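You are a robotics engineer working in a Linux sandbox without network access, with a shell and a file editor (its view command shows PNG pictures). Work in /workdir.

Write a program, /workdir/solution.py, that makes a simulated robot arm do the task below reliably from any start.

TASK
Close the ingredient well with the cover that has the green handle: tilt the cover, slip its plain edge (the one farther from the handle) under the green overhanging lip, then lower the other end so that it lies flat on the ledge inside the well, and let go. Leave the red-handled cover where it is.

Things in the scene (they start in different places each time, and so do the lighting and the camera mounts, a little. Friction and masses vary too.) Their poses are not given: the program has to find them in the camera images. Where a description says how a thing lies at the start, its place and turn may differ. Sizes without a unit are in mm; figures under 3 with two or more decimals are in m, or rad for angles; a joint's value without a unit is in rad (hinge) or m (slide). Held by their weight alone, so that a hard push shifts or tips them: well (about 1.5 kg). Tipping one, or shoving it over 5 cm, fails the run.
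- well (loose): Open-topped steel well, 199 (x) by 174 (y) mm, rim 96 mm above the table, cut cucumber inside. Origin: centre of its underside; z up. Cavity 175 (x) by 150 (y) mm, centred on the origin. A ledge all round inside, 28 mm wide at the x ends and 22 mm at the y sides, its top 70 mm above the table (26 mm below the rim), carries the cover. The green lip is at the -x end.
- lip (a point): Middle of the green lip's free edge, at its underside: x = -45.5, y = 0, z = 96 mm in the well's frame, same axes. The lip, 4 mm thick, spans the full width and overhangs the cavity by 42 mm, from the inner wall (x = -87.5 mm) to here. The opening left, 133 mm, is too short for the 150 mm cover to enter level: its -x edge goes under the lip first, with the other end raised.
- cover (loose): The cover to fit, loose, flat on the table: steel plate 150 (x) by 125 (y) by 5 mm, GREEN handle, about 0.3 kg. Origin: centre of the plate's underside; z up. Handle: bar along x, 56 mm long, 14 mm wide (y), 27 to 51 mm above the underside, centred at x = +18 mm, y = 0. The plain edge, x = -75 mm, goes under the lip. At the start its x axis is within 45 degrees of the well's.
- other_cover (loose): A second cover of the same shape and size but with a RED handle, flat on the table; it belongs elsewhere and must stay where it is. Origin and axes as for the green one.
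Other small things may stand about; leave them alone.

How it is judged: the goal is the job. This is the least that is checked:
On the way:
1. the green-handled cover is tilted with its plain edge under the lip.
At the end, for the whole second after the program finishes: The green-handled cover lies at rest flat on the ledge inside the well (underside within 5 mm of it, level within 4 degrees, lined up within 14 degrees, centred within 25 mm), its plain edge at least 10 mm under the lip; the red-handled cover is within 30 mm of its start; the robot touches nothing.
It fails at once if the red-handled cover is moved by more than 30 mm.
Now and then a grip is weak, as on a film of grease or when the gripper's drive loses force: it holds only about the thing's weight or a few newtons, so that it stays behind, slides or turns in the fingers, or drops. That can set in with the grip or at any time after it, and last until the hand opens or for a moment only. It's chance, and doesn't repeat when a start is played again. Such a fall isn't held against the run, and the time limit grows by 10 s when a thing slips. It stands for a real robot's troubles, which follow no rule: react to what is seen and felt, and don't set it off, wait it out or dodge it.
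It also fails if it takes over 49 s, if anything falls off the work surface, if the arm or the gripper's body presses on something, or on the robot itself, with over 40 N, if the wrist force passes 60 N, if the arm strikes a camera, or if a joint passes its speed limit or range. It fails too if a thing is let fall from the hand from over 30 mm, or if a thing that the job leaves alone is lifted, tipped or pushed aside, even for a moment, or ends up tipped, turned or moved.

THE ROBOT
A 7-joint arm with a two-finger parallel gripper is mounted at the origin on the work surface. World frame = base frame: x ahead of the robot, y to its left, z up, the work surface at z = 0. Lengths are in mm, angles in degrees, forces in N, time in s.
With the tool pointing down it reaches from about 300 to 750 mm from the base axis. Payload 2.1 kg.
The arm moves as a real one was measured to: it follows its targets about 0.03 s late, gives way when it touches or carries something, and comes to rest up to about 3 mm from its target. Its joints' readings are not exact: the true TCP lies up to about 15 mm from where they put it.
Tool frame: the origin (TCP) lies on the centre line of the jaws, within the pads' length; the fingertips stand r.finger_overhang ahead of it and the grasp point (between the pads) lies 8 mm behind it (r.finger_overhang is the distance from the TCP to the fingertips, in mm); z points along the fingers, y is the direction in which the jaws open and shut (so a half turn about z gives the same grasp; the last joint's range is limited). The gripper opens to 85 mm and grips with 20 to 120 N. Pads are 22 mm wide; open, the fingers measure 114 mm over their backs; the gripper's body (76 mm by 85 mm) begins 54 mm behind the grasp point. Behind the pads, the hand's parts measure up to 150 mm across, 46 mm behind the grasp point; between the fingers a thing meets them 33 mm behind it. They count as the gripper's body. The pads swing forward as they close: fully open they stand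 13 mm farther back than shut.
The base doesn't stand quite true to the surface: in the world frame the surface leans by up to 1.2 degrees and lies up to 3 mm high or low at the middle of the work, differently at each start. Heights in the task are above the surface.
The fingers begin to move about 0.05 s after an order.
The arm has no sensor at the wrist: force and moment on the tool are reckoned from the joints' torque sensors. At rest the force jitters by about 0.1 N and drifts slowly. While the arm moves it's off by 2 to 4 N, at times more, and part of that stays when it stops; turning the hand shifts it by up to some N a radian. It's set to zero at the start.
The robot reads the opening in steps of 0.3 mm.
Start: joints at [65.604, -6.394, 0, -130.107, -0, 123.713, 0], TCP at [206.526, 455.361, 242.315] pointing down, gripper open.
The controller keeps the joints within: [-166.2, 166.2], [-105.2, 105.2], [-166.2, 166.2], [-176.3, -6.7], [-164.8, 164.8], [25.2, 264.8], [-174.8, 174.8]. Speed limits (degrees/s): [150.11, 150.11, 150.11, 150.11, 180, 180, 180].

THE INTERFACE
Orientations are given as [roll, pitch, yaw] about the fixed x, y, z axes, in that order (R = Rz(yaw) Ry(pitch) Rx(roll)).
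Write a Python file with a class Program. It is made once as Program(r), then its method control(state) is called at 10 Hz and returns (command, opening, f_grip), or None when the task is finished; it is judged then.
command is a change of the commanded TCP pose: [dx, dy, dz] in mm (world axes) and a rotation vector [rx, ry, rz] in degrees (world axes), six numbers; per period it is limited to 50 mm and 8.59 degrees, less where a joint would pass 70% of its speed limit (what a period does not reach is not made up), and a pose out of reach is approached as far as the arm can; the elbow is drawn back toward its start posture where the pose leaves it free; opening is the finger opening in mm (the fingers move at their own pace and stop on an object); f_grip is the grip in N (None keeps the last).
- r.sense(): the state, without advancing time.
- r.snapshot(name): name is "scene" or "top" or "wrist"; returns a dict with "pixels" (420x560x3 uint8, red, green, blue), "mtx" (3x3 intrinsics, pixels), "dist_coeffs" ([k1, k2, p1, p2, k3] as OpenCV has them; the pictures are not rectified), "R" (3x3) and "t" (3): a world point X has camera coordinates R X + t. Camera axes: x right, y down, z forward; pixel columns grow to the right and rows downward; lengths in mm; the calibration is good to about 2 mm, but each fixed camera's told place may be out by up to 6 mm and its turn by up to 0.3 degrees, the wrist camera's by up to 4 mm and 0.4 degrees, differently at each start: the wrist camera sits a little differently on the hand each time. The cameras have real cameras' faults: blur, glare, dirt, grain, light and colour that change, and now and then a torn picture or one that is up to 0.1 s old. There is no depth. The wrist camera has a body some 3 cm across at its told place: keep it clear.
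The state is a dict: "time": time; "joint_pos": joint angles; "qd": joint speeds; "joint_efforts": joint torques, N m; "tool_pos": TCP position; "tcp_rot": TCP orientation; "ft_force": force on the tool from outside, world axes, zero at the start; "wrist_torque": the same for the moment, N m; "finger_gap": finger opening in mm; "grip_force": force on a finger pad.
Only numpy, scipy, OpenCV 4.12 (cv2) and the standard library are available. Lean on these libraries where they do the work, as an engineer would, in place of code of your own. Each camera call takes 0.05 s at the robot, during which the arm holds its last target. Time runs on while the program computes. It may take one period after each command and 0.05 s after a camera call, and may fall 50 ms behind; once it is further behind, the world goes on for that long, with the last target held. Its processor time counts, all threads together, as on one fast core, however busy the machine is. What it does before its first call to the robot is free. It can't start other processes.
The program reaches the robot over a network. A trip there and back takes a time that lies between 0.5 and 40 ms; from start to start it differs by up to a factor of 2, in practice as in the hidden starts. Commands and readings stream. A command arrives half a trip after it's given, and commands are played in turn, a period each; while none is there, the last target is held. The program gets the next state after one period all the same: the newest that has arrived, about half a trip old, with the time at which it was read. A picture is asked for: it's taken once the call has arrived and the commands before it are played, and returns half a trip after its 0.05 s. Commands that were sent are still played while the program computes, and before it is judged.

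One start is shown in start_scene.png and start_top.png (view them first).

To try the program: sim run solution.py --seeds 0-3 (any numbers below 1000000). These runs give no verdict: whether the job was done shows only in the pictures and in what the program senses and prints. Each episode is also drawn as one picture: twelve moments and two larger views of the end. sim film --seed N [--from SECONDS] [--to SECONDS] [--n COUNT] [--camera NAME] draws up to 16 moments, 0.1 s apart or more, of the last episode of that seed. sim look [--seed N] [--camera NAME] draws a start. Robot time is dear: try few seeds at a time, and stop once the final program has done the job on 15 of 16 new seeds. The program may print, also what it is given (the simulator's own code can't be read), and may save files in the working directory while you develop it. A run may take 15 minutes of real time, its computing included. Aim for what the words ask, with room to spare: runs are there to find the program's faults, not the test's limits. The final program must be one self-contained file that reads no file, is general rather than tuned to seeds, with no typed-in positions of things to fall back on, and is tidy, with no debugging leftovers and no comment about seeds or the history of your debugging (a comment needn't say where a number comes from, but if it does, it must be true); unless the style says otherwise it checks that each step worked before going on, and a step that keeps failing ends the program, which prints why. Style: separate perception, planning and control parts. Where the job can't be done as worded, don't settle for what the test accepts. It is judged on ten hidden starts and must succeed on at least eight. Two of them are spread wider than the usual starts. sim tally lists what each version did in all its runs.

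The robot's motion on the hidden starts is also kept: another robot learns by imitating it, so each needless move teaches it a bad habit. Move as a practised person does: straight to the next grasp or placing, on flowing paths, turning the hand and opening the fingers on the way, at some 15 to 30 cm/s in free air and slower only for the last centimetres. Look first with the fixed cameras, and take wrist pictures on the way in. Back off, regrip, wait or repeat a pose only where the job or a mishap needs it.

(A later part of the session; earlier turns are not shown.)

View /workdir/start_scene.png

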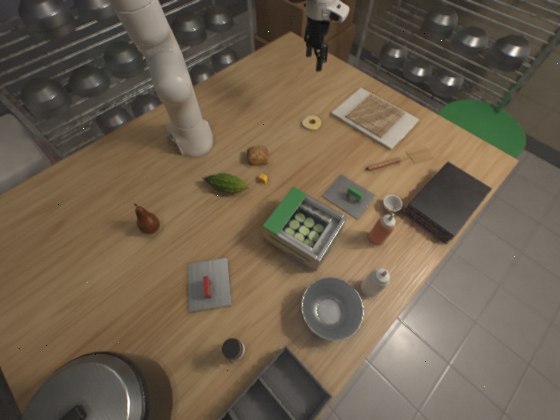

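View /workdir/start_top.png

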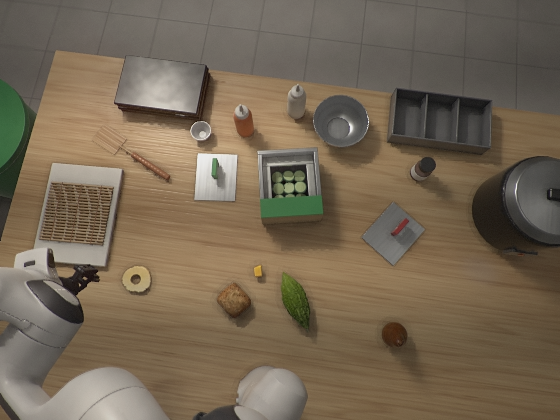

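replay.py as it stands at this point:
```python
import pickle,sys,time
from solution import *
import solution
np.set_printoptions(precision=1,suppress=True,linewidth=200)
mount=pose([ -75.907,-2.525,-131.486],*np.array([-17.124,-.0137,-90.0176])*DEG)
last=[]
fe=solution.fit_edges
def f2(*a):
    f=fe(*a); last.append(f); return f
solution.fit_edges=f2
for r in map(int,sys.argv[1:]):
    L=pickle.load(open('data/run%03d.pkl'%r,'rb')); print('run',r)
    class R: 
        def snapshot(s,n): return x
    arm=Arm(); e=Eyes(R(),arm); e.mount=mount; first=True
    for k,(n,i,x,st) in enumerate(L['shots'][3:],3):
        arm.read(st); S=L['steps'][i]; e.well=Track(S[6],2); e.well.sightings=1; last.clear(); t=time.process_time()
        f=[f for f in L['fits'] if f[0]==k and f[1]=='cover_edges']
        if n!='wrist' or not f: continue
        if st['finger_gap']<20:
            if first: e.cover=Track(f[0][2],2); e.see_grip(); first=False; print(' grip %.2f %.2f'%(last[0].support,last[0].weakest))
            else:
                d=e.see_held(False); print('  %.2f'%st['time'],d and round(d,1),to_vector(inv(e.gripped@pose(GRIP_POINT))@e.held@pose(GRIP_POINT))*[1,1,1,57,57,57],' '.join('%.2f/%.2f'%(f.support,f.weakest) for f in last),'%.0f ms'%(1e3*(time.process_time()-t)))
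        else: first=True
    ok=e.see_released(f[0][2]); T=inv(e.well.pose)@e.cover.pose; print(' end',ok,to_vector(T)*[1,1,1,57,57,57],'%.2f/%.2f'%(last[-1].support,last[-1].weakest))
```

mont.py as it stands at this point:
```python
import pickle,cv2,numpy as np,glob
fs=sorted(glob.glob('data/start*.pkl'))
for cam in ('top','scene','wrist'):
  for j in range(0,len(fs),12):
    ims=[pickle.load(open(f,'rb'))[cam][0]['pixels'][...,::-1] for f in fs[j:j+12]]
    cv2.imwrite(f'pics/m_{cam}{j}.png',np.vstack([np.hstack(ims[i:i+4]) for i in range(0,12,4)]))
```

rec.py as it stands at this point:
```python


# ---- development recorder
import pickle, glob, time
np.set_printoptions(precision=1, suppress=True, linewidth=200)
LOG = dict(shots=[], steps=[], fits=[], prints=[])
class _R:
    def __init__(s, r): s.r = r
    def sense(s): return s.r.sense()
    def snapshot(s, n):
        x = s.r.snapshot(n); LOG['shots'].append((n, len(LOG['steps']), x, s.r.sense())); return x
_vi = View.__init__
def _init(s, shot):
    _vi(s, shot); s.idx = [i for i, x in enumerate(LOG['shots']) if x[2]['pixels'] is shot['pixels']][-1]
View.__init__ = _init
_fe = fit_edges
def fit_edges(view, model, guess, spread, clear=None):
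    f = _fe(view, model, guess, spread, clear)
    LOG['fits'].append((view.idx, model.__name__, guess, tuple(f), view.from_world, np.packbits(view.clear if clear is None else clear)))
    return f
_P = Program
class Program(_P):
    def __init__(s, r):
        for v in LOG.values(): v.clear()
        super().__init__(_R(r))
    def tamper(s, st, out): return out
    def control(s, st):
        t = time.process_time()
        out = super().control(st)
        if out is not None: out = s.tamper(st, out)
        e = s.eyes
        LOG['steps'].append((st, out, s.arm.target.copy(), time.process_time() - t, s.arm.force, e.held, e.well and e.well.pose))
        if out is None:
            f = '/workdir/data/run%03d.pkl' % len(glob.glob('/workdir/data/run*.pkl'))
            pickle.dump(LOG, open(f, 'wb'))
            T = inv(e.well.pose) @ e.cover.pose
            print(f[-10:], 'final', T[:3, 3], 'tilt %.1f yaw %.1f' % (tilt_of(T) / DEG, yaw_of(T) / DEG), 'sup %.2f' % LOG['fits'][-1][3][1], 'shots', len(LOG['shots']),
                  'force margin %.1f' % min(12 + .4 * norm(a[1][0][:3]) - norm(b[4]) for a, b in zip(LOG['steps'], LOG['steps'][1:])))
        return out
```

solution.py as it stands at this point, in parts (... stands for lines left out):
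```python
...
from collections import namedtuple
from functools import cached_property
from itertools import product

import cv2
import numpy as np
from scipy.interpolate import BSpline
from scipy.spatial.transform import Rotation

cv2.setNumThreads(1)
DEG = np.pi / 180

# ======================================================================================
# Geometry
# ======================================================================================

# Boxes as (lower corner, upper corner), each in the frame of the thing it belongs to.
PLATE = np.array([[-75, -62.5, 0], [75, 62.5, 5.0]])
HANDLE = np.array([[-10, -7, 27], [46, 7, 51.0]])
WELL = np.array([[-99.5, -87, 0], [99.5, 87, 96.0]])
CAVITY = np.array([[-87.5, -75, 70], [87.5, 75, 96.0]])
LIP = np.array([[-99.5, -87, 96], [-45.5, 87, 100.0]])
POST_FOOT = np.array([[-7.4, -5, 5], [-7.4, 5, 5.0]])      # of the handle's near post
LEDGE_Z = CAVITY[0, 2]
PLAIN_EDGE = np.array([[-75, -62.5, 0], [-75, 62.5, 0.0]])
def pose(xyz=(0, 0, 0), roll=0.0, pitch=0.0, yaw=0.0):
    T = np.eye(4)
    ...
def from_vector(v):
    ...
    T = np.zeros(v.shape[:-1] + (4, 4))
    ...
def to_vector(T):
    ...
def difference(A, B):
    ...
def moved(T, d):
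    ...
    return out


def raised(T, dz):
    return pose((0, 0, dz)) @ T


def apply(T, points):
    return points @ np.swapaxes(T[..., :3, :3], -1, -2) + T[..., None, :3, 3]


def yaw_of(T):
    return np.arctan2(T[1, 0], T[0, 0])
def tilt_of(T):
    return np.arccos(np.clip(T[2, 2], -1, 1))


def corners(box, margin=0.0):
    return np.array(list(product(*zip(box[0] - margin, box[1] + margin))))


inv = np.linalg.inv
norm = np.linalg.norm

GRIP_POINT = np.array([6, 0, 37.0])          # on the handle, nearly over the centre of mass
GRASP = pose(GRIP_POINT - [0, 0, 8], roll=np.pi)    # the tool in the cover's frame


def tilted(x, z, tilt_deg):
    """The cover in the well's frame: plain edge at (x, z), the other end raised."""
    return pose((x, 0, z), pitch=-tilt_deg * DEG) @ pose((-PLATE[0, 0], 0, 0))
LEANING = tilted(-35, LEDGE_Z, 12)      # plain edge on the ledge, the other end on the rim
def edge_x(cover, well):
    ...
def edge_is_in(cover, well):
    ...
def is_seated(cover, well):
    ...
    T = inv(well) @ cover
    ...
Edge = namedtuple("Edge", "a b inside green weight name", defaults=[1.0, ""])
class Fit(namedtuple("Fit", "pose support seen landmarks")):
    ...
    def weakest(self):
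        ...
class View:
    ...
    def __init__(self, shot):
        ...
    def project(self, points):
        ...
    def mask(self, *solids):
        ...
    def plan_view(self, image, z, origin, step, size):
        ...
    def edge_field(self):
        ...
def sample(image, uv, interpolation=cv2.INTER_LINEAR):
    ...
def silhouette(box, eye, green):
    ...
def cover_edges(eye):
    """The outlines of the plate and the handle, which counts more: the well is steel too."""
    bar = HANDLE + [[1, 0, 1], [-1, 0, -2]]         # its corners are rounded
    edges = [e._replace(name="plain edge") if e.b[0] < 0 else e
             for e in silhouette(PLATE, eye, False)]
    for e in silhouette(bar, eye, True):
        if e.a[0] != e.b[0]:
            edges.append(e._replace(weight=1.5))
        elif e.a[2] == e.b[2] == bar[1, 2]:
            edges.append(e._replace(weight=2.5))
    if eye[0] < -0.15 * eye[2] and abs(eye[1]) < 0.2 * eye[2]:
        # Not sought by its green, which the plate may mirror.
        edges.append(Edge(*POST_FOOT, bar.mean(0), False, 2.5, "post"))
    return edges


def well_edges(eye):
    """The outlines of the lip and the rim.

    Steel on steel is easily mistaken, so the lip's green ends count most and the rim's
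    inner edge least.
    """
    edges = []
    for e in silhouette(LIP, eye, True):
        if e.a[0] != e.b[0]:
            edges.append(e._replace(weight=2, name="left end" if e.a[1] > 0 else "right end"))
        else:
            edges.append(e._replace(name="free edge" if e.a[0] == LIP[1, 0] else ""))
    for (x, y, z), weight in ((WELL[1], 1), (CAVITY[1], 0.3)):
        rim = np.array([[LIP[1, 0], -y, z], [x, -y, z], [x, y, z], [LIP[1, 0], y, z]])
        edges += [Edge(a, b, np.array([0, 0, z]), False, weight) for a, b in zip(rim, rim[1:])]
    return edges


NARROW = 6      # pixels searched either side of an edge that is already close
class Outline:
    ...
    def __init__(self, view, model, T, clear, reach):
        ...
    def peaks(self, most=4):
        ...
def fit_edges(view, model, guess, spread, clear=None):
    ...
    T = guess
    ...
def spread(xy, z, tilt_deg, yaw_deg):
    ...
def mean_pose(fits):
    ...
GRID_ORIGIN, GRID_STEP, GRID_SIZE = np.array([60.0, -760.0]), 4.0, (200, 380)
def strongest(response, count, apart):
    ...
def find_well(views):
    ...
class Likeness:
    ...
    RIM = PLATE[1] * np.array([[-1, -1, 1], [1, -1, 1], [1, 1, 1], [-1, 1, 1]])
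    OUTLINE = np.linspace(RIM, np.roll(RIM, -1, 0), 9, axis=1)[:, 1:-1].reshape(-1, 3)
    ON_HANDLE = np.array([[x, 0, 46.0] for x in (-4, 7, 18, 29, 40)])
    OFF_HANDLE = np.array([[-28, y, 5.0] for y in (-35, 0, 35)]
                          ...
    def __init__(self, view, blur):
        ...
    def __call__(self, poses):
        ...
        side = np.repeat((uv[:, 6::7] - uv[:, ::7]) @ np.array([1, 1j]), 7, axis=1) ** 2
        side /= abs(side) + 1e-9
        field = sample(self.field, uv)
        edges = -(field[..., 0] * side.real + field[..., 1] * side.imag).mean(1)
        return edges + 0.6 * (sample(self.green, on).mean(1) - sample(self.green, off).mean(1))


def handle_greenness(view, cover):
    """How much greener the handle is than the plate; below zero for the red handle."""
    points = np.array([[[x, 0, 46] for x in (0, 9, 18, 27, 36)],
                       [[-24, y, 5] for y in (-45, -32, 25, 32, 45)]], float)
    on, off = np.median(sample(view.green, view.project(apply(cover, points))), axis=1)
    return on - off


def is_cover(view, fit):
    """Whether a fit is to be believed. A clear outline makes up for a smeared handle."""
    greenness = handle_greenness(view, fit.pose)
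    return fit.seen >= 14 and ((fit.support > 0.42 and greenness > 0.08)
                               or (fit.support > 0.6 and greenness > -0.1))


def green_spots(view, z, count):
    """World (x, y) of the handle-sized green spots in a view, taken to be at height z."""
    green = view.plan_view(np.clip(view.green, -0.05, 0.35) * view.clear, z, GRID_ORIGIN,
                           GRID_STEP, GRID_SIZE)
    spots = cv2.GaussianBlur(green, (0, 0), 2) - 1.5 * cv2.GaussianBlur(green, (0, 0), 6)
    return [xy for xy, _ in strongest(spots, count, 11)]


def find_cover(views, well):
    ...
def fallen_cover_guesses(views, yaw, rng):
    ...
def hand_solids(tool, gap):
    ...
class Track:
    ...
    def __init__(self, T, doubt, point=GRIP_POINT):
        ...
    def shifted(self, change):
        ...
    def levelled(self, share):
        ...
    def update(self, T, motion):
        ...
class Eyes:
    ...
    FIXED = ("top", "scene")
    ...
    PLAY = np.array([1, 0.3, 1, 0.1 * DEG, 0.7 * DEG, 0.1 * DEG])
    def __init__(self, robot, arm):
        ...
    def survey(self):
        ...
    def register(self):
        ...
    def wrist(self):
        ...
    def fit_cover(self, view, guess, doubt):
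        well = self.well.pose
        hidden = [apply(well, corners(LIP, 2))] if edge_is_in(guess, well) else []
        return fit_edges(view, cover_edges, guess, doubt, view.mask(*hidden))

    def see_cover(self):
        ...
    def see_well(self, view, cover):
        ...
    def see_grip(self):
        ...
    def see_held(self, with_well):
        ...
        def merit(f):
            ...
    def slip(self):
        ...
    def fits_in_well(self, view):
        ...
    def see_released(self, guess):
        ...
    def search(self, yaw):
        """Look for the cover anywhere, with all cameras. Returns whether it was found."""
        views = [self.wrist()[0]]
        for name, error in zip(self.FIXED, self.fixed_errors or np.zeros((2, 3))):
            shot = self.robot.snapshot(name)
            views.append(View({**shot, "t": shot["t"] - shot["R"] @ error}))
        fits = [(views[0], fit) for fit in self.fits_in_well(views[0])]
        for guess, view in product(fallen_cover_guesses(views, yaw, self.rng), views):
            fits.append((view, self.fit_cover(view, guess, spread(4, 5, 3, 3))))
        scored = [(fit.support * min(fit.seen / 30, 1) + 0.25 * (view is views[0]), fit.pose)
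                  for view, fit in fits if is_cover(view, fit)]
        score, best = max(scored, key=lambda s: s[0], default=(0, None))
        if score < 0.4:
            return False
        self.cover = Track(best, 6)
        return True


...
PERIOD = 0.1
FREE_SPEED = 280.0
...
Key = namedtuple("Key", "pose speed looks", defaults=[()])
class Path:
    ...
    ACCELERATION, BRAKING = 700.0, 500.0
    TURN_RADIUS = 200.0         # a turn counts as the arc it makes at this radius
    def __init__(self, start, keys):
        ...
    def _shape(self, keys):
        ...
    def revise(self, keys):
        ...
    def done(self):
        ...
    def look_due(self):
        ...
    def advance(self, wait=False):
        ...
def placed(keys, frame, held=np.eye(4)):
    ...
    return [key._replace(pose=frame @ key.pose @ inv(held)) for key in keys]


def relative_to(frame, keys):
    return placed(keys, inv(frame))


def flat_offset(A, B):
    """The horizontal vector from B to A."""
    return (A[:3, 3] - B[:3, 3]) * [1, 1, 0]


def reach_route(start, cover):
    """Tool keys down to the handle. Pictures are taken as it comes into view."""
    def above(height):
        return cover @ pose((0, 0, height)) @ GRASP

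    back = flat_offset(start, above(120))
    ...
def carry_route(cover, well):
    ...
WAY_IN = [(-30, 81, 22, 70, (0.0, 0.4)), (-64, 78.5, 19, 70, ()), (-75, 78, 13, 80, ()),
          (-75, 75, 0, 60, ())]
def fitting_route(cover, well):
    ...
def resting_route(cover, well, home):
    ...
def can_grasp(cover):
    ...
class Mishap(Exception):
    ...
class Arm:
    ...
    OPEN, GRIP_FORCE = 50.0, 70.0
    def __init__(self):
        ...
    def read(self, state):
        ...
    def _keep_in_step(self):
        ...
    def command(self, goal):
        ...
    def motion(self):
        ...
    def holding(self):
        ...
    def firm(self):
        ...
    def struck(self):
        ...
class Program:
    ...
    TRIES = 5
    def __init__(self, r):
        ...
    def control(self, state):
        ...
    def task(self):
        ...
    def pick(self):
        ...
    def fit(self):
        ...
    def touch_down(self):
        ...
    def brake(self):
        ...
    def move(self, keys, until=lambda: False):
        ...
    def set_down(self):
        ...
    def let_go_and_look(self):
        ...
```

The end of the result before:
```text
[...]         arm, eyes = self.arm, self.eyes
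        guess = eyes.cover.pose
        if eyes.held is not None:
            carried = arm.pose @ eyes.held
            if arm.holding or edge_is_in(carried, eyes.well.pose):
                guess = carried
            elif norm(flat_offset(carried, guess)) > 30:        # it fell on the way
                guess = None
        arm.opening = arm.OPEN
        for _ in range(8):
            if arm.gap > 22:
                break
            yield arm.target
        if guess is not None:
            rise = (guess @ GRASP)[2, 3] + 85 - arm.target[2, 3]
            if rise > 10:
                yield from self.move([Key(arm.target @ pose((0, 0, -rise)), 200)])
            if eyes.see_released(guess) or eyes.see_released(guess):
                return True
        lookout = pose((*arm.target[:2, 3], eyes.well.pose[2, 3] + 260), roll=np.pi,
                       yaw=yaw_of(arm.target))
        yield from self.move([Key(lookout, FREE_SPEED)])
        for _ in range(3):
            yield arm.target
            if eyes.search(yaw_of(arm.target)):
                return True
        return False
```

```bash
cd /workdir; export OMP_NUM_THREADS=1 OPENBLAS_NUM_THREADS=1; python3 - <<'E'
exec(open('ed.py').read())
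rep("edges.append(e._replace(weight=1.5))",'edges.append(e._replace(weight=1.5, name="handle"))')
between("    return fit.seen >= 14 and ((fit","\n\ndef green_spots",'''    handle_found = greenness > 0.08 and fit.landmarks.get("handle", 0) > 0.45
    return fit.seen >= 14 and ((fit.support > 0.42 and handle_found)
                               or (fit.support > 0.65 and greenness > -0.1))
''')
save()
E
sed -n 478p solution.py; python3 - <<'E'
import pickle,glob,time
from solution import *
mount=pose([ -75.907,-2.525,-131.486],*np.array([-17.124,-.0137,-90.0176])*DEG)
for r in (14,16,17,20,21,22,23,24):
    L=pickle.load(open('data/run%03d.pkl'%r,'rb')); S=L['shots']
    for k in range(3,len(S)-1):
        if S[k+1][0]=='top':
            class R:
                def snapshot(s,n): return S[k][2]
            arm=Arm(); arm.read(S[k][3]); e=Eyes(R(),arm); e.mount=mount; e.well=Track(L['steps'][S[k][1]][6],2); v=e.wrist()[0]
            print(r,[('%.2f'%f.support,'%.2f'%handle_greenness(v,f.pose),'h %.2f'%f.landmarks.get('handle',-1),bool(is_cover(v,f))) for f in e.fits_in_well(v)])
print('resync',end=' ')
for r in range(2,25):
    L=pickle.load(open('data/run%03d.pkl'%r,'rb')); S=L['steps'][:-1]
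    print('%.1f'%norm(S[-1][2][:3,3]-S[0][0]['tool_pos']-sum(np.array(s[1][0][:3]) for s in S)),end=' ')
E
echo; python3 - $(seq 2 24) < re.py.txt | grep -e X -e 'False False' -e '^23' -e search | cut -c1-140;  python3 replay.py 4 5 11 | cut -c1-90
```

```text
        ranked = [poses for _, poses in sorted(ranked, key=lambda r: -r[0])[:kept]]
14 [('0.37', '-0.12', 'h 0.05', False), ('0.43', '-0.06', 'h 0.00', False)]
16 [('0.40', '-0.06', 'h 0.01', False), ('0.19', '-0.04', 'h 0.00', False)]
17 [('0.20', '-0.02', 'h 0.01', False), ('0.19', '-0.04', 'h 0.01', False)]
20 [('0.48', '0.07', 'h 0.45', False), ('0.26', '-0.03', 'h 0.08', False)]
21 [('0.52', '0.00', 'h 0.08', False), ('0.42', '-0.11', 'h 0.00', False)]
22 [('0.45', '-0.04', 'h 0.01', False), ('0.24', '-0.09', 'h 0.00', False)]
23 [('0.51', '0.25', 'h 0.72', True), ('0.29', '0.19', 'h 0.25', False)]
23 [('0.49', '0.36', 'h 0.60', True), ('0.18', '0.09', 'h 0.16', False)]
24 [('0.20', '-0.06', 'h 0.03', False), ('0.36', '0.08', 'h 0.31', False)]
resync 0.0 0.0 0.0 0.0 0.0 0.0 0.0 0.0 0.0 0.0 0.0 0.0 0.0 0.0 0.0 0.0 0.0 0.0 0.0 0.0 0.0 0.0 0.0 
7     see_cover X0.55(0.0) 0.78(0.2) 0.79(0.0)
14 release 6.4417 False False False ['0.06']
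14   search 7.4 True [-19.2 138.9  -1.6  -0.7  -0.7  -2.8] False
15 release 5.8833 False False False ['0.27']
15   search 6.85 True [-165.1  148.    -2.8    0.8   -0.9   12.9] False
15 release 16.125 False False False ['0.61', '0.48', '0.25']
15     see_cover X0.60(0.7) 0.79(0.1) 0.71(0.0) 0.86(0.0) 0.82(0.0)
16 release 8.6 False False False ['0.00']
16   search 9.6583 True [ -6.1 -66.2  97.2   0.5   2.8   2. ] False
17 release 6.325 False False False ['0.00']
17   search 7.3833 True [11.7 37.  99.  -0.1  2.8 -2.3] False
18 release 6.65 False False False ['0.00']
18   search 7.7167 True [36.2  9.  96.4 -0.3  0.6 -1. ] False
19   search 8.2167 True [ 39.6  -0.8  84.5  -0.5 -11.4  -0.1] False
20 release 7.0917 False False False ['0.00']
20   search 8.0583 True [  6.6 152.8  -6.8  -0.9  -1.    0.3] False
21 release 7.0917 False False False ['0.00']
21   search 8.05 True [-56.8 160.5  -1.    0.4  -0.1  -5.9] False
22 release 6.1667 False False False ['0.05']
22   search 7.1333 True [-23.1 153.6  -1.1  -0.1  -0.1   0. ] False
23   search 12.1417 True [10.9 -2.8 70.   0.   0.1 -0.7] True
23 release 14.9917 True [ 9.9 -0.4 69.6  0.3  0.1 -0.9] True ['0.29', '0.51', '0.20']
23 release 15.0583 True [ 9.7 -0.2 69.6  0.4 -0.  -0.9] True ['0.28', '0.50', '0.19']
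23   search 15.925 True [10.  -1.2 69.8  0.1  0.1 -0.5] True
23     see_cover 0.85(0.0) 0.67(0.1) X0.63(0.1) X0.52(22.5) X0.47(23.1) X0.45(22.7)
24 release 8.775 False False False ['0.04']
24   search 9.8417 True [ 44.4 -35.7  97.1   0.   -0.4   0.3] False
run 4
 grip 0.94 0.93
  6.42 0.1 [-0.1  0.   0.   0.  -0.  -0. ] 0.93/0.89 0.93/0.89 43 ms
  8.18 0.3 [ 0.2 -0.   0.   0.   0.2  0. ] 0.79/0.79 0.80/0.79 37 ms
  8.63 0.4 [-0.  -0.  -0.4  0.   0.3  0. ] 0.59/0.61 0.60/0.61 43 ms
  8.99 0.2 [-0.1  0.  -0.5  0.   0.3  0.1] 0.69/0.70 0.69/0.70 42 ms
  9.45 1.1 [ 0.7  0.  -0.2  0.   0.7  0.1] 0.63/0.76 0.55/0.00 39 ms
  9.81 0.1 [ 0.8  0.1 -0.4  0.   0.8  0.1] 0.66/0.80 0.67/0.80 40 ms
 end True [ 4.3  1.5 67.6  0.1  1.1 -0. ] 0.24/0.00
run 5
 grip 0.88 0.77
  4.34 0.3 [ 0.1  0.1  0.1  0.  -0.1 -0.1] 0.85/0.61 0.85/0.60 40 ms
  6.01 5.9 [ 0.5  0.4 -4.1  0.  -1.2 -0.1] 0.72/0.59 0.80/0.72 45 ms
  6.17 0.7 [ 0.1  0.5 -4.3  0.  -1.6 -0.1] 0.73/0.74 0.74/0.76 41 ms
  6.53 0.4 [ 0.3  0.4 -4.2  0.  -1.5 -0.1] 0.67/0.61 0.67/0.59 43 ms
  6.89 1.1 [ 0.1  0.5 -4.6  0.  -1.9 -0.1] 0.58/0.59 0.59/0.59 39 ms
  7.06 0.1 [-0.   0.6 -4.5  0.  -2.  -0.1] 0.60/0.50 0.60/0.50 39 ms
 grip 0.80 0.73
  11.58 0.4 [ 0.   0.1  0.2  0.   0.1 -0. ] 0.79/0.76 0.78/0.76 58 ms
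  12.25 0.2 [ 0.3  0.1 -0.1  0.   0.3 -0. ] 0.77/0.89 0.78/0.89 50 ms
 end True [ 4.2  2.  68.9  0.7  0.7 -0.2] 0.22/0.00
run 11
 grip 0.83 0.38
  4.22 0.2 [ 0.1 -0.   0.1  0.  -0.1 -0. ] 0.86/0.37 0.85/0.37 0.12/0.00 0.85/0.37 0.86/0.
  4.38 8.1 [ 0.7  0.1 -8.4  0.1  0.2 -0.1] 0.31/0.04 0.70/0.20 0.16/0.00 0.60/0.19 0.72/0.
  4.62 21.1 [  0.1   0.6 -28.5   0.1  -0.5  -0.1] 0.27/0.02 0.88/0.07 0.08/0.00 0.91/0.84 
 grip 0.81 0.29
  7.72 0.2 [ 0.   0.   0.  -0.   0.1  0. ] 0.81/0.31 0.81/0.31 0.13/0.00 0.82/0.31 0.81/0.
  9.69 0.2 [ 0.2  0.1 -0.   0.   0.2  0. ] 0.76/0.34 0.76/0.33 0.15/0.00 0.75/0.34 0.76/0.
  10.16 0.2 [ 0.3  0.2 -0.1  0.   0.1  0. ] 0.78/0.21 0.78/0.21 0.14/0.00 0.78/0.21 0.78/0
  10.53 0.2 [ 0.2  0.2 -0.1  0.1  0.   0. ] 0.78/0.28 0.79/0.28 0.18/0.01 0.78/0.29 0.78/0
  10.79 0.1 [ 0.1  0.2 -0.1  0.1  0.1  0. ] 0.79/0.26 0.79/0.26 0.14/0.00 0.79/0.27 0.79/0
 end True [ 2.1  0.1 68.7 -0.4  0.8  0. ] 0.33/0.00
```

```bash
cd /workdir; export OMP_NUM_THREADS=1 OPENBLAS_NUM_THREADS=1; python3 - <<'E'
exec(open('ed.py').read())
between('def handle_greenness','def is_cover','''def handle_greenness(view, cover):
    """How much greener the handle is than the plate.

    It is below zero for the red handle, and about zero for the cucumber in the open well.
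    """
    handle = [[x, 0, 46] for x in (0, 9, 18, 27, 36)]
    plate = list(product((-24, 0, 24, 48), (-46, -26, 26, 46), [5]))
    green = sample(view.green, view.project(apply(cover, np.array([handle + plate], float))))[0]
    return np.median(green[:len(handle)]) - np.percentile(green[len(handle):], 70)


''')
rep('fit.landmarks.get("handle", 0) > 0.45','fit.landmarks.get("handle", 0) > 0.25')
rep('''def well_edges''','''def held_cover_edges(eye):
    """The cover's edges but for the handle's bar, which is in the dark between the pads."""
    return [e for e in cover_edges(eye) if not e.green]


def well_edges''')
rep('''        return fit_edges(view, cover_edges, guess, doubt, view.mask(*hidden))''','''        model = held_cover_edges if self.arm.holding else cover_edges
        return fit_edges(view, model, guess, doubt, view.mask(*hidden))''')
save()
E
sed -i "s/LOG\['fits'\].append((view.idx, model.__name__,/LOG['fits'].append((view.idx, model.__name__.replace('held_', ''),/" rec.py
sed -i "s/        if st\['finger_gap'\]<20:/        arm.opening=0 if st['finger_gap']<20 else 50\n&/" replay.py
python3 - <<'E'
import pickle,glob,time
from solution import *
mount=pose([ -75.907,-2.525,-131.486],*np.array([-17.124,-.0137,-90.0176])*DEG)
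for r in range(2,25):
    L=pickle.load(open('data/run%03d.pkl'%r,'rb')); S=L['shots']
    for k in range(3,len(S)):
        if k==len(S)-1 and S[k][0]=='wrist' or k<len(S)-1 and S[k+1][0]=='top':
            class R:
                def snapshot(s,n): return S[k][2]
            arm=Arm(); arm.read(S[k][3]); e=Eyes(R(),arm); e.mount=mount; e.well=Track(L['steps'][S[k][1]][6],2); v=e.wrist()[0]
            print(r,'end' if k==len(S)-1 else 'search',[('%.2f'%f.support,'%.2f'%handle_greenness(v,f.pose),'h %.2f'%f.landmarks.get('handle',-1),bool(is_cover(v,f))) for f in e.fits_in_well(v)])
for i,f in enumerate(sorted(glob.glob('data/start*.pkl'))):
    d=pickle.load(open(f,'rb'))
    vs=[View(d[n][0]) for n in ('top','scene')]; w=find_well(vs); c=find_cover(vs,w[0].pose)
    print(np.round(mean_pose(c)[:2,3]),['%.2f'%handle_greenness(v,x.pose) for v,x in zip(vs,c)],end='; ')
E
echo; python3 - $(seq 2 24) < re.py.txt | grep -e X -e '^15' -e search | cut -c1-140;  python3 replay.py 11 | cut -c1-90; python3 show.py 15 12 17 >/dev/null
```

View /workdir/pics/s.png

```text
2 end [('0.72', '0.62', 'h 0.69', True), ('0.37', '0.04', 'h 0.21', False)]
3 end [('0.86', '0.59', 'h 0.95', True), ('0.21', '-0.01', 'h 0.20', False)]
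4 end [('0.63', '0.53', 'h 0.76', True), ('0.24', '-0.02', 'h 0.24', False)]
5 end [('0.76', '0.45', 'h 0.84', True), ('0.21', '0.02', 'h 0.22', False)]
6 end [('0.64', '0.49', 'h 0.77', True), ('0.25', '-0.02', 'h 0.23', False)]
7 end [('0.70', '0.31', 'h 0.80', True), ('0.20', '-0.03', 'h 0.21', False)]
8 end [('0.66', '0.52', 'h 0.84', True), ('0.30', '0.02', 'h 0.10', False)]
9 end [('0.75', '0.49', 'h 0.83', True), ('0.22', '0.01', 'h 0.22', False)]
10 end [('0.74', '0.45', 'h 0.86', True), ('0.29', '0.01', 'h 0.17', False)]
11 end [('0.73', '0.45', 'h 0.86', True), ('0.33', '-0.00', 'h 0.29', False)]
12 end [('0.68', '0.53', 'h 0.91', True), ('0.30', '-0.01', 'h 0.26', False)]
13 end [('0.73', '0.50', 'h 0.81', True), ('0.25', '0.00', 'h 0.26', False)]
14 search [('0.37', '-0.01', 'h 0.05', False), ('0.43', '-0.06', 'h 0.00', False)]
14 end [('0.59', '0.50', 'h 0.67', True), ('0.30', '0.02', 'h 0.29', False)]
15 search [('0.00', '-0.18', 'h -1.00', False), ('0.00', '-0.06', 'h -1.00', False)]
15 end [('0.48', '0.20', 'h 0.43', True), ('0.24', '-0.10', 'h 0.26', False)]
16 search [('0.40', '-0.09', 'h 0.01', False), ('0.19', '-0.03', 'h 0.00', False)]
16 end [('0.72', '0.38', 'h 0.77', True), ('0.31', '-0.00', 'h 0.28', False)]
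17 search [('0.20', '-0.06', 'h 0.01', False), ('0.19', '-0.10', 'h 0.01', False)]
17 end [('0.71', '0.66', 'h 0.89', True), ('0.39', '0.02', 'h 0.25', False)]
18 search [('0.12', '0.01', 'h 0.16', False), ('0.51', '0.48', 'h 0.82', True)]
18 end [('0.62', '0.48', 'h 0.88', True), ('0.19', '0.00', 'h 0.10', False)]
19 search [('0.25', '0.00', 'h 0.35', False), ('0.89', '0.46', 'h 0.90', True)]
19 end [('0.71', '0.44', 'h 0.86', True), ('0.19', '-0.01', 'h 0.15', False)]
20 search [('0.48', '0.08', 'h 0.45', True), ('0.26', '-0.00', 'h 0.08', False)]
20 end [('0.75', '0.48', 'h 0.82', True), ('0.28', '-0.01', 'h 0.17', False)]
21 search [('0.52', '0.00', 'h 0.08', False), ('0.42', '-0.04', 'h 0.00', False)]
21 end [('0.68', '0.42', 'h 0.73', True), ('0.20', '-0.05', 'h 0.18', False)]
22 search [('0.45', '-0.05', 'h 0.01', False), ('0.24', '-0.03', 'h 0.00', False)]
22 end [('0.72', '0.42', 'h 0.86', True), ('0.17', '-0.00', 'h 0.15', False)]
23 search [('0.51', '0.16', 'h 0.72', True), ('0.29', '0.12', 'h 0.25', False)]
23 search [('0.49', '0.33', 'h 0.60', True), ('0.18', '-0.01', 'h 0.16', False)]
24 search [('0.20', '-0.00', 'h 0.03', False), ('0.36', '0.00', 'h 0.31', False)]
24 end [('0.75', '0.56', 'h 0.84', True), ('0.26', '-0.01', 'h 0.30', False)]
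[ 476. -186.] ['0.40', '0.38']; [ 472. -434.] ['0.35', '0.42']; [ 614. -303.] ['0.41', '0.47']; [ 533. -379.] ['0.44', '0.51']; [374. 386.] ['0.24', '0.19']; [354. 256.] ['0.36', '0.21']; [510. 345.] ['0.42', '0.38']; [ 434. -338.] ['0.40', '0.53']; [516. 324.] ['0.42', '0.44']; [401. 335.] ['0.34', '0.05']; [ 382. -361.] ['0.38', '0.37']; [414. 242.] ['0.26', '0.43']; [422. 271.] ['0.32', '0.37']; [ 414. -217.] ['0.31', '0.43']; [404. 227.] ['0.33', '0.44']; [451. 374.] ['0.39', '0.42']; [ 366. -363.] ['0.21', '0.31']; [443. 250.] ['0.41', '0.14']; [489. 342.] ['0.41', '0.31']; [458. 367.] ['0.32', '0.25']; [515. 342.] ['0.42', '0.36']; [506. 311.] ['0.30', '0.32']; [448. 235.] ['0.35', '0.31']; [ 432. -390.] ['0.10', '0.53']; 
7     see_cover X0.55(0.0) 0.78(0.2) 0.79(0.0)
14   search 7.4 True [-19.2 138.9  -1.6  -0.7  -0.7  -2.8] False
15 release 5.8833 False False False ['0.27']
15   search 6.85 True [-165.1  148.    -2.8    0.8   -0.9   12.9] False
15 release 16.125 True [-1.  -0.5 73.1 -0.8  0.7 -0.2] True ['0.61', '0.48', '0.25']
15     see_cover X0.60(0.7) 0.79(0.1) 0.71(0.0) 0.86(0.0) 0.82(0.0)
16   search 9.6583 True [ -6.1 -66.2  97.2   0.5   2.8   2. ] False
17   search 7.3833 True [11.7 37.  99.  -0.1  2.8 -2.3] False
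18   search 7.7167 True [36.2  9.  96.4 -0.3  0.6 -1. ] False
19   search 8.2167 True [ 39.6  -0.8  84.5  -0.5 -11.4  -0.1] False
20   search 8.0583 True [  6.6 152.8  -6.8  -0.9  -1.    0.3] False
21   search 8.05 True [-56.8 160.5  -1.    0.4  -0.1  -5.9] False
22   search 7.1333 True [-23.1 153.6  -1.1  -0.1  -0.1   0. ] False
23   search 12.1417 True [10.9 -2.8 70.   0.   0.1 -0.7] True
23   search 15.925 True [10.  -1.2 69.8  0.1  0.1 -0.5] True
23     see_cover 0.85(0.0) 0.67(0.1) X0.63(0.1) X0.52(22.5) X0.47(23.1) X0.45(22.7)
24   search 9.8417 True [ 44.4 -35.7  97.1   0.   -0.4   0.3] False
run 11
 grip 0.86 0.71
  4.22 0.2 [ 0.2 -0.  -0.  -0.   0.  -0. ] 0.93/0.85 0.93/0.85 31 ms
  4.38 8.0 [ 0.8 -0.  -8.6 -0.   0.4 -0. ] 0.30/0.07 0.81/0.86 0.15/0.00 0.69/0.84 0.81/0.
  4.62 20.6 [  0.6  -0.  -29.1  -0.    0.4  -0.1] 0.27/0.01 0.92/0.83 0.09/0.00 0.91/0.84 
 grip 0.87 0.71
  7.72 0.1 [ 0.  -0.   0.  -0.   0.1  0. ] 0.86/0.69 0.86/0.69 29 ms
  9.69 0.2 [ 0.2  0.1 -0.   0.   0.2  0. ] 0.81/0.65 0.81/0.66 30 ms
  10.16 0.3 [ 0.3  0.2 -0.1  0.   0.1  0. ] 0.86/0.80 0.86/0.80 29 ms
  10.53 0.1 [ 0.2  0.2 -0.1  0.   0.   0. ] 0.84/0.84 0.84/0.83 32 ms
  10.79 0.1 [ 0.1  0.2 -0.1  0.   0.   0. ] 0.84/0.80 0.84/0.80 31 ms
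 end True [ 2.1  0.1 68.7 -0.4  0.8  0. ] 0.33/0.00
```

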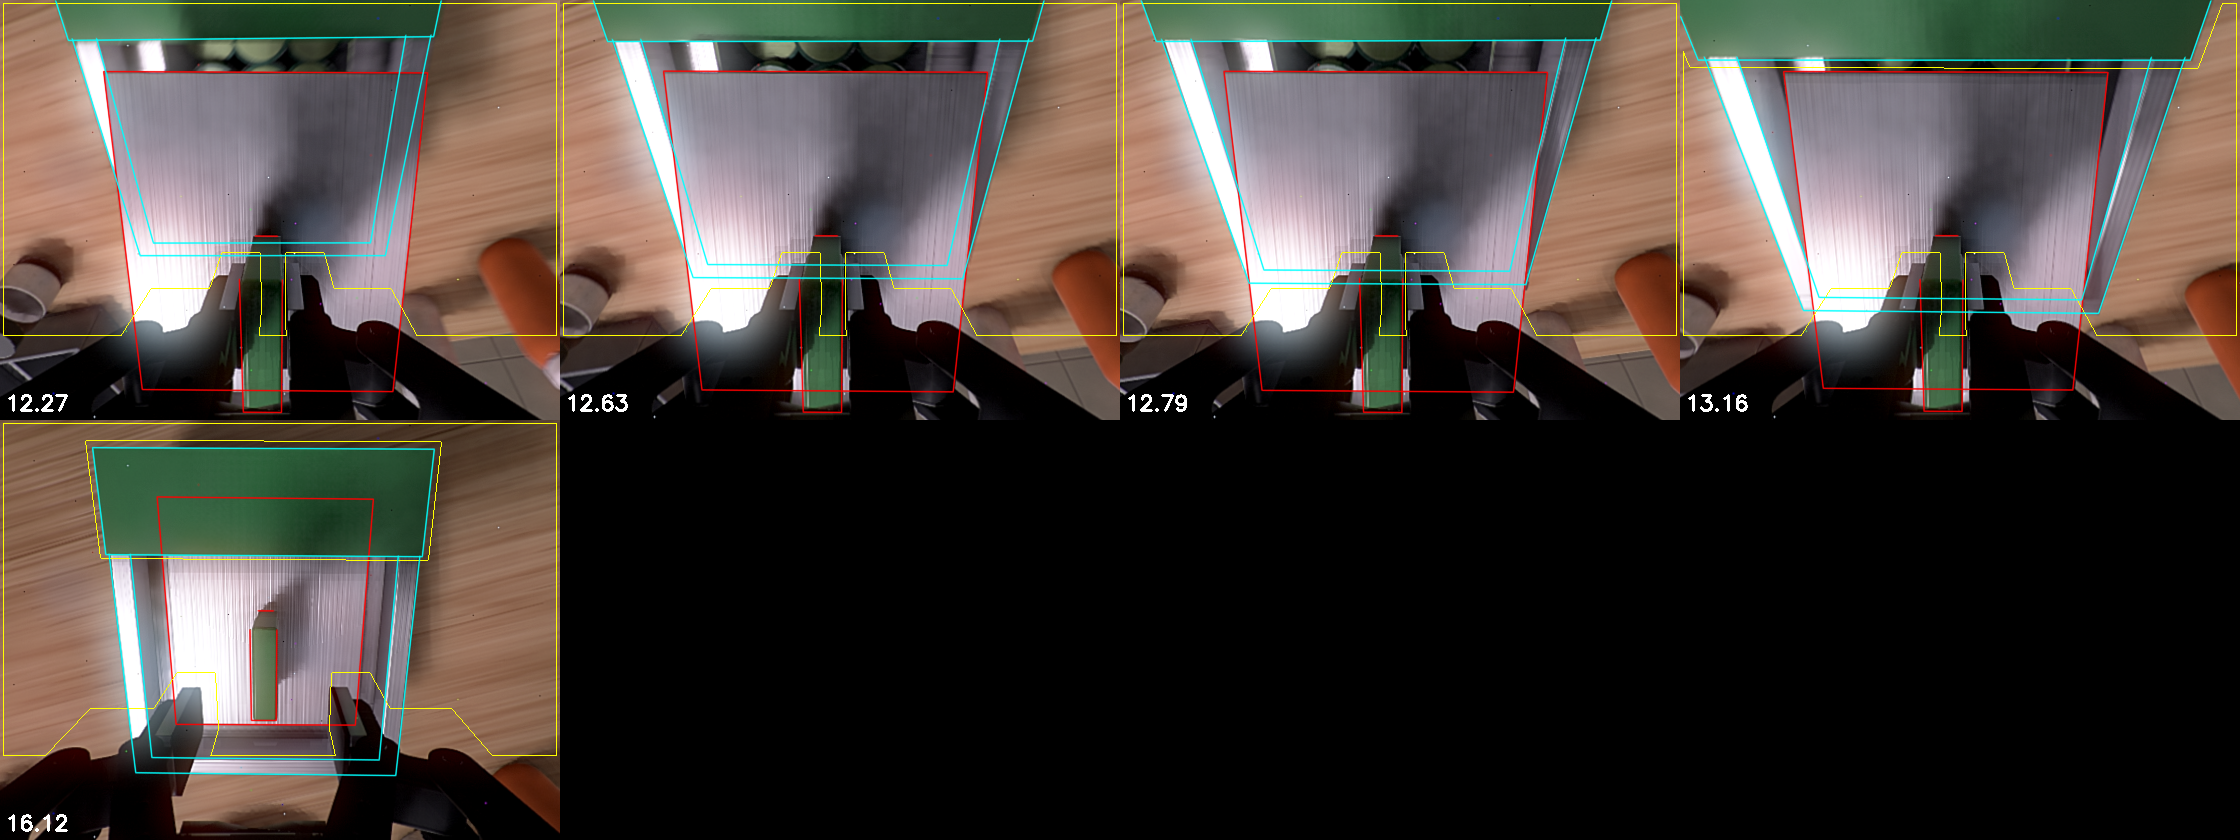

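```bash
cd /workdir; python3 - <<'E'
exec(open('ed.py').read())
rep("handle_found = greenness > 0.08","handle_found = greenness > 0.1")
rep('''        fits = [(views[0], fit) for fit in self.fits_in_well(views[0])]
''','''        fits = []
        if norm(flat_offset(self.arm.pose, self.well.pose)) < 90:
            fits += [(views[0], fit) for fit in self.fits_in_well(views[0])]
''')
t='''def flat_offset(A, B):
    """The horizontal vector from B to A."""
    return (A[:3, 3] - B[:3, 3]) * [1, 1, 0]


'''
rep(t,''); rep('def apply(',t+'def apply(')
rep('''inv = np.linalg.inv
norm = np.linalg.norm

GRIP''','GRIP')
rep("DEG = np.pi / 180\n","DEG = np.pi / 180\ninv, norm = np.linalg.inv, np.linalg.norm\n")
save()
E
python3 -c "print([(i+1,len(l)) for i,l in enumerate(open('solution.py')) if len(l)>101])"; OMP_NUM_THREADS=1 python3 - 19 20 23 < re.py.txt | grep search;  sim run solution.py --seeds 100-107 | grep -v -e printed -e drawn
cat > ends.py <<'E'
import sys,glob,cv2,numpy as np
ims=[]
for s in range(int(sys.argv[1]),int(sys.argv[2])+1):
    im=cv2.imread(sorted(glob.glob('pics/film_*_%d.png'%s))[-1])[675:].copy(); cv2.putText(im,str(s),(10,60),0,1,(0,0,255),2); ims.append(cv2.resize(im,None,fx=.8,fy=.8,interpolation=cv2.INTER_AREA))
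cv2.imwrite('pics/e.png',np.vstack([np.hstack(ims[i:i+2]) for i in range(0,len(ims),2)]))
E
python3 ends.py 100 107
```

View /workdir/pics/e.png

```text
[(490, 103)]
19   search 8.2167 True [ 39.6  -0.8  84.5  -0.5 -11.4  -0.1] False
20   search 8.0583 True [  6.6 152.8  -6.8  -0.9  -1.    0.3] False
23   search 12.1417 True [10.9 -2.8 70.   0.   0.1 -0.7] True
23   search 15.925 True [10.  -1.2 69.8  0.1  0.1 -0.5] True
seed 100: ran (12.77 s, 1.55 s of it while the program computed)
  peaks (forces smoothed over 0.04 s; joint_speed as a share of its limit): {'wrist_N': 5.46, 'joint_speed': 0.28}
    Done: the cover lies on the ledge, under the lip.
seed 101: ran (14.46 s, 1.72 s of it while the program computed)
  peaks (forces smoothed over 0.04 s; joint_speed as a share of its limit): {'wrist_N': 6.38, 'joint_speed': 0.4}
    Done: the cover lies on the ledge, under the lip.
seed 102: ran (14.1 s, 1.47 s of it while the program computed)
  peaks (forces smoothed over 0.04 s; joint_speed as a share of its limit): {'wrist_N': 5.73, 'joint_speed': 0.28}
    Done: the cover lies on the ledge, under the lip.
seed 103: ran (13.09 s, 1.81 s of it while the program computed)
  peaks (forces smoothed over 0.04 s; joint_speed as a share of its limit): {'wrist_N': 5.13, 'joint_speed': 0.24}
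    Done: the cover lies on the ledge, under the lip.
seed 104: ran (13.11 s, 1.93 s of it while the program computed)
  peaks (forces smoothed over 0.04 s; joint_speed as a share of its limit): {'wrist_N': 5.79, 'joint_speed': 0.29}
    Done: the cover lies on the ledge, under the lip.
seed 105: ran (14.31 s, 1.19 s of it while the program computed)
  peaks (forces smoothed over 0.04 s; joint_speed as a share of its limit): {'wrist_N': 5.5, 'joint_speed': 0.25}
    Done: the cover lies on the ledge, under the lip.
seed 106: ran (12.82 s, 0.92 s of it while the program computed)
  peaks (forces smoothed over 0.04 s; joint_speed as a share of its limit): {'wrist_N': 6.2, 'joint_speed': 0.21}
    Done: the cover lies on the ledge, under the lip.
seed 107: ran (14.18 s, 1.38 s of it while the program computed)
  peaks (forces smoothed over 0.04 s; joint_speed as a share of its limit): {'wrist_N': 5.43, 'joint_speed': 0.24}
    Done: the cover lies on the ledge, under the lip.
8 run
```

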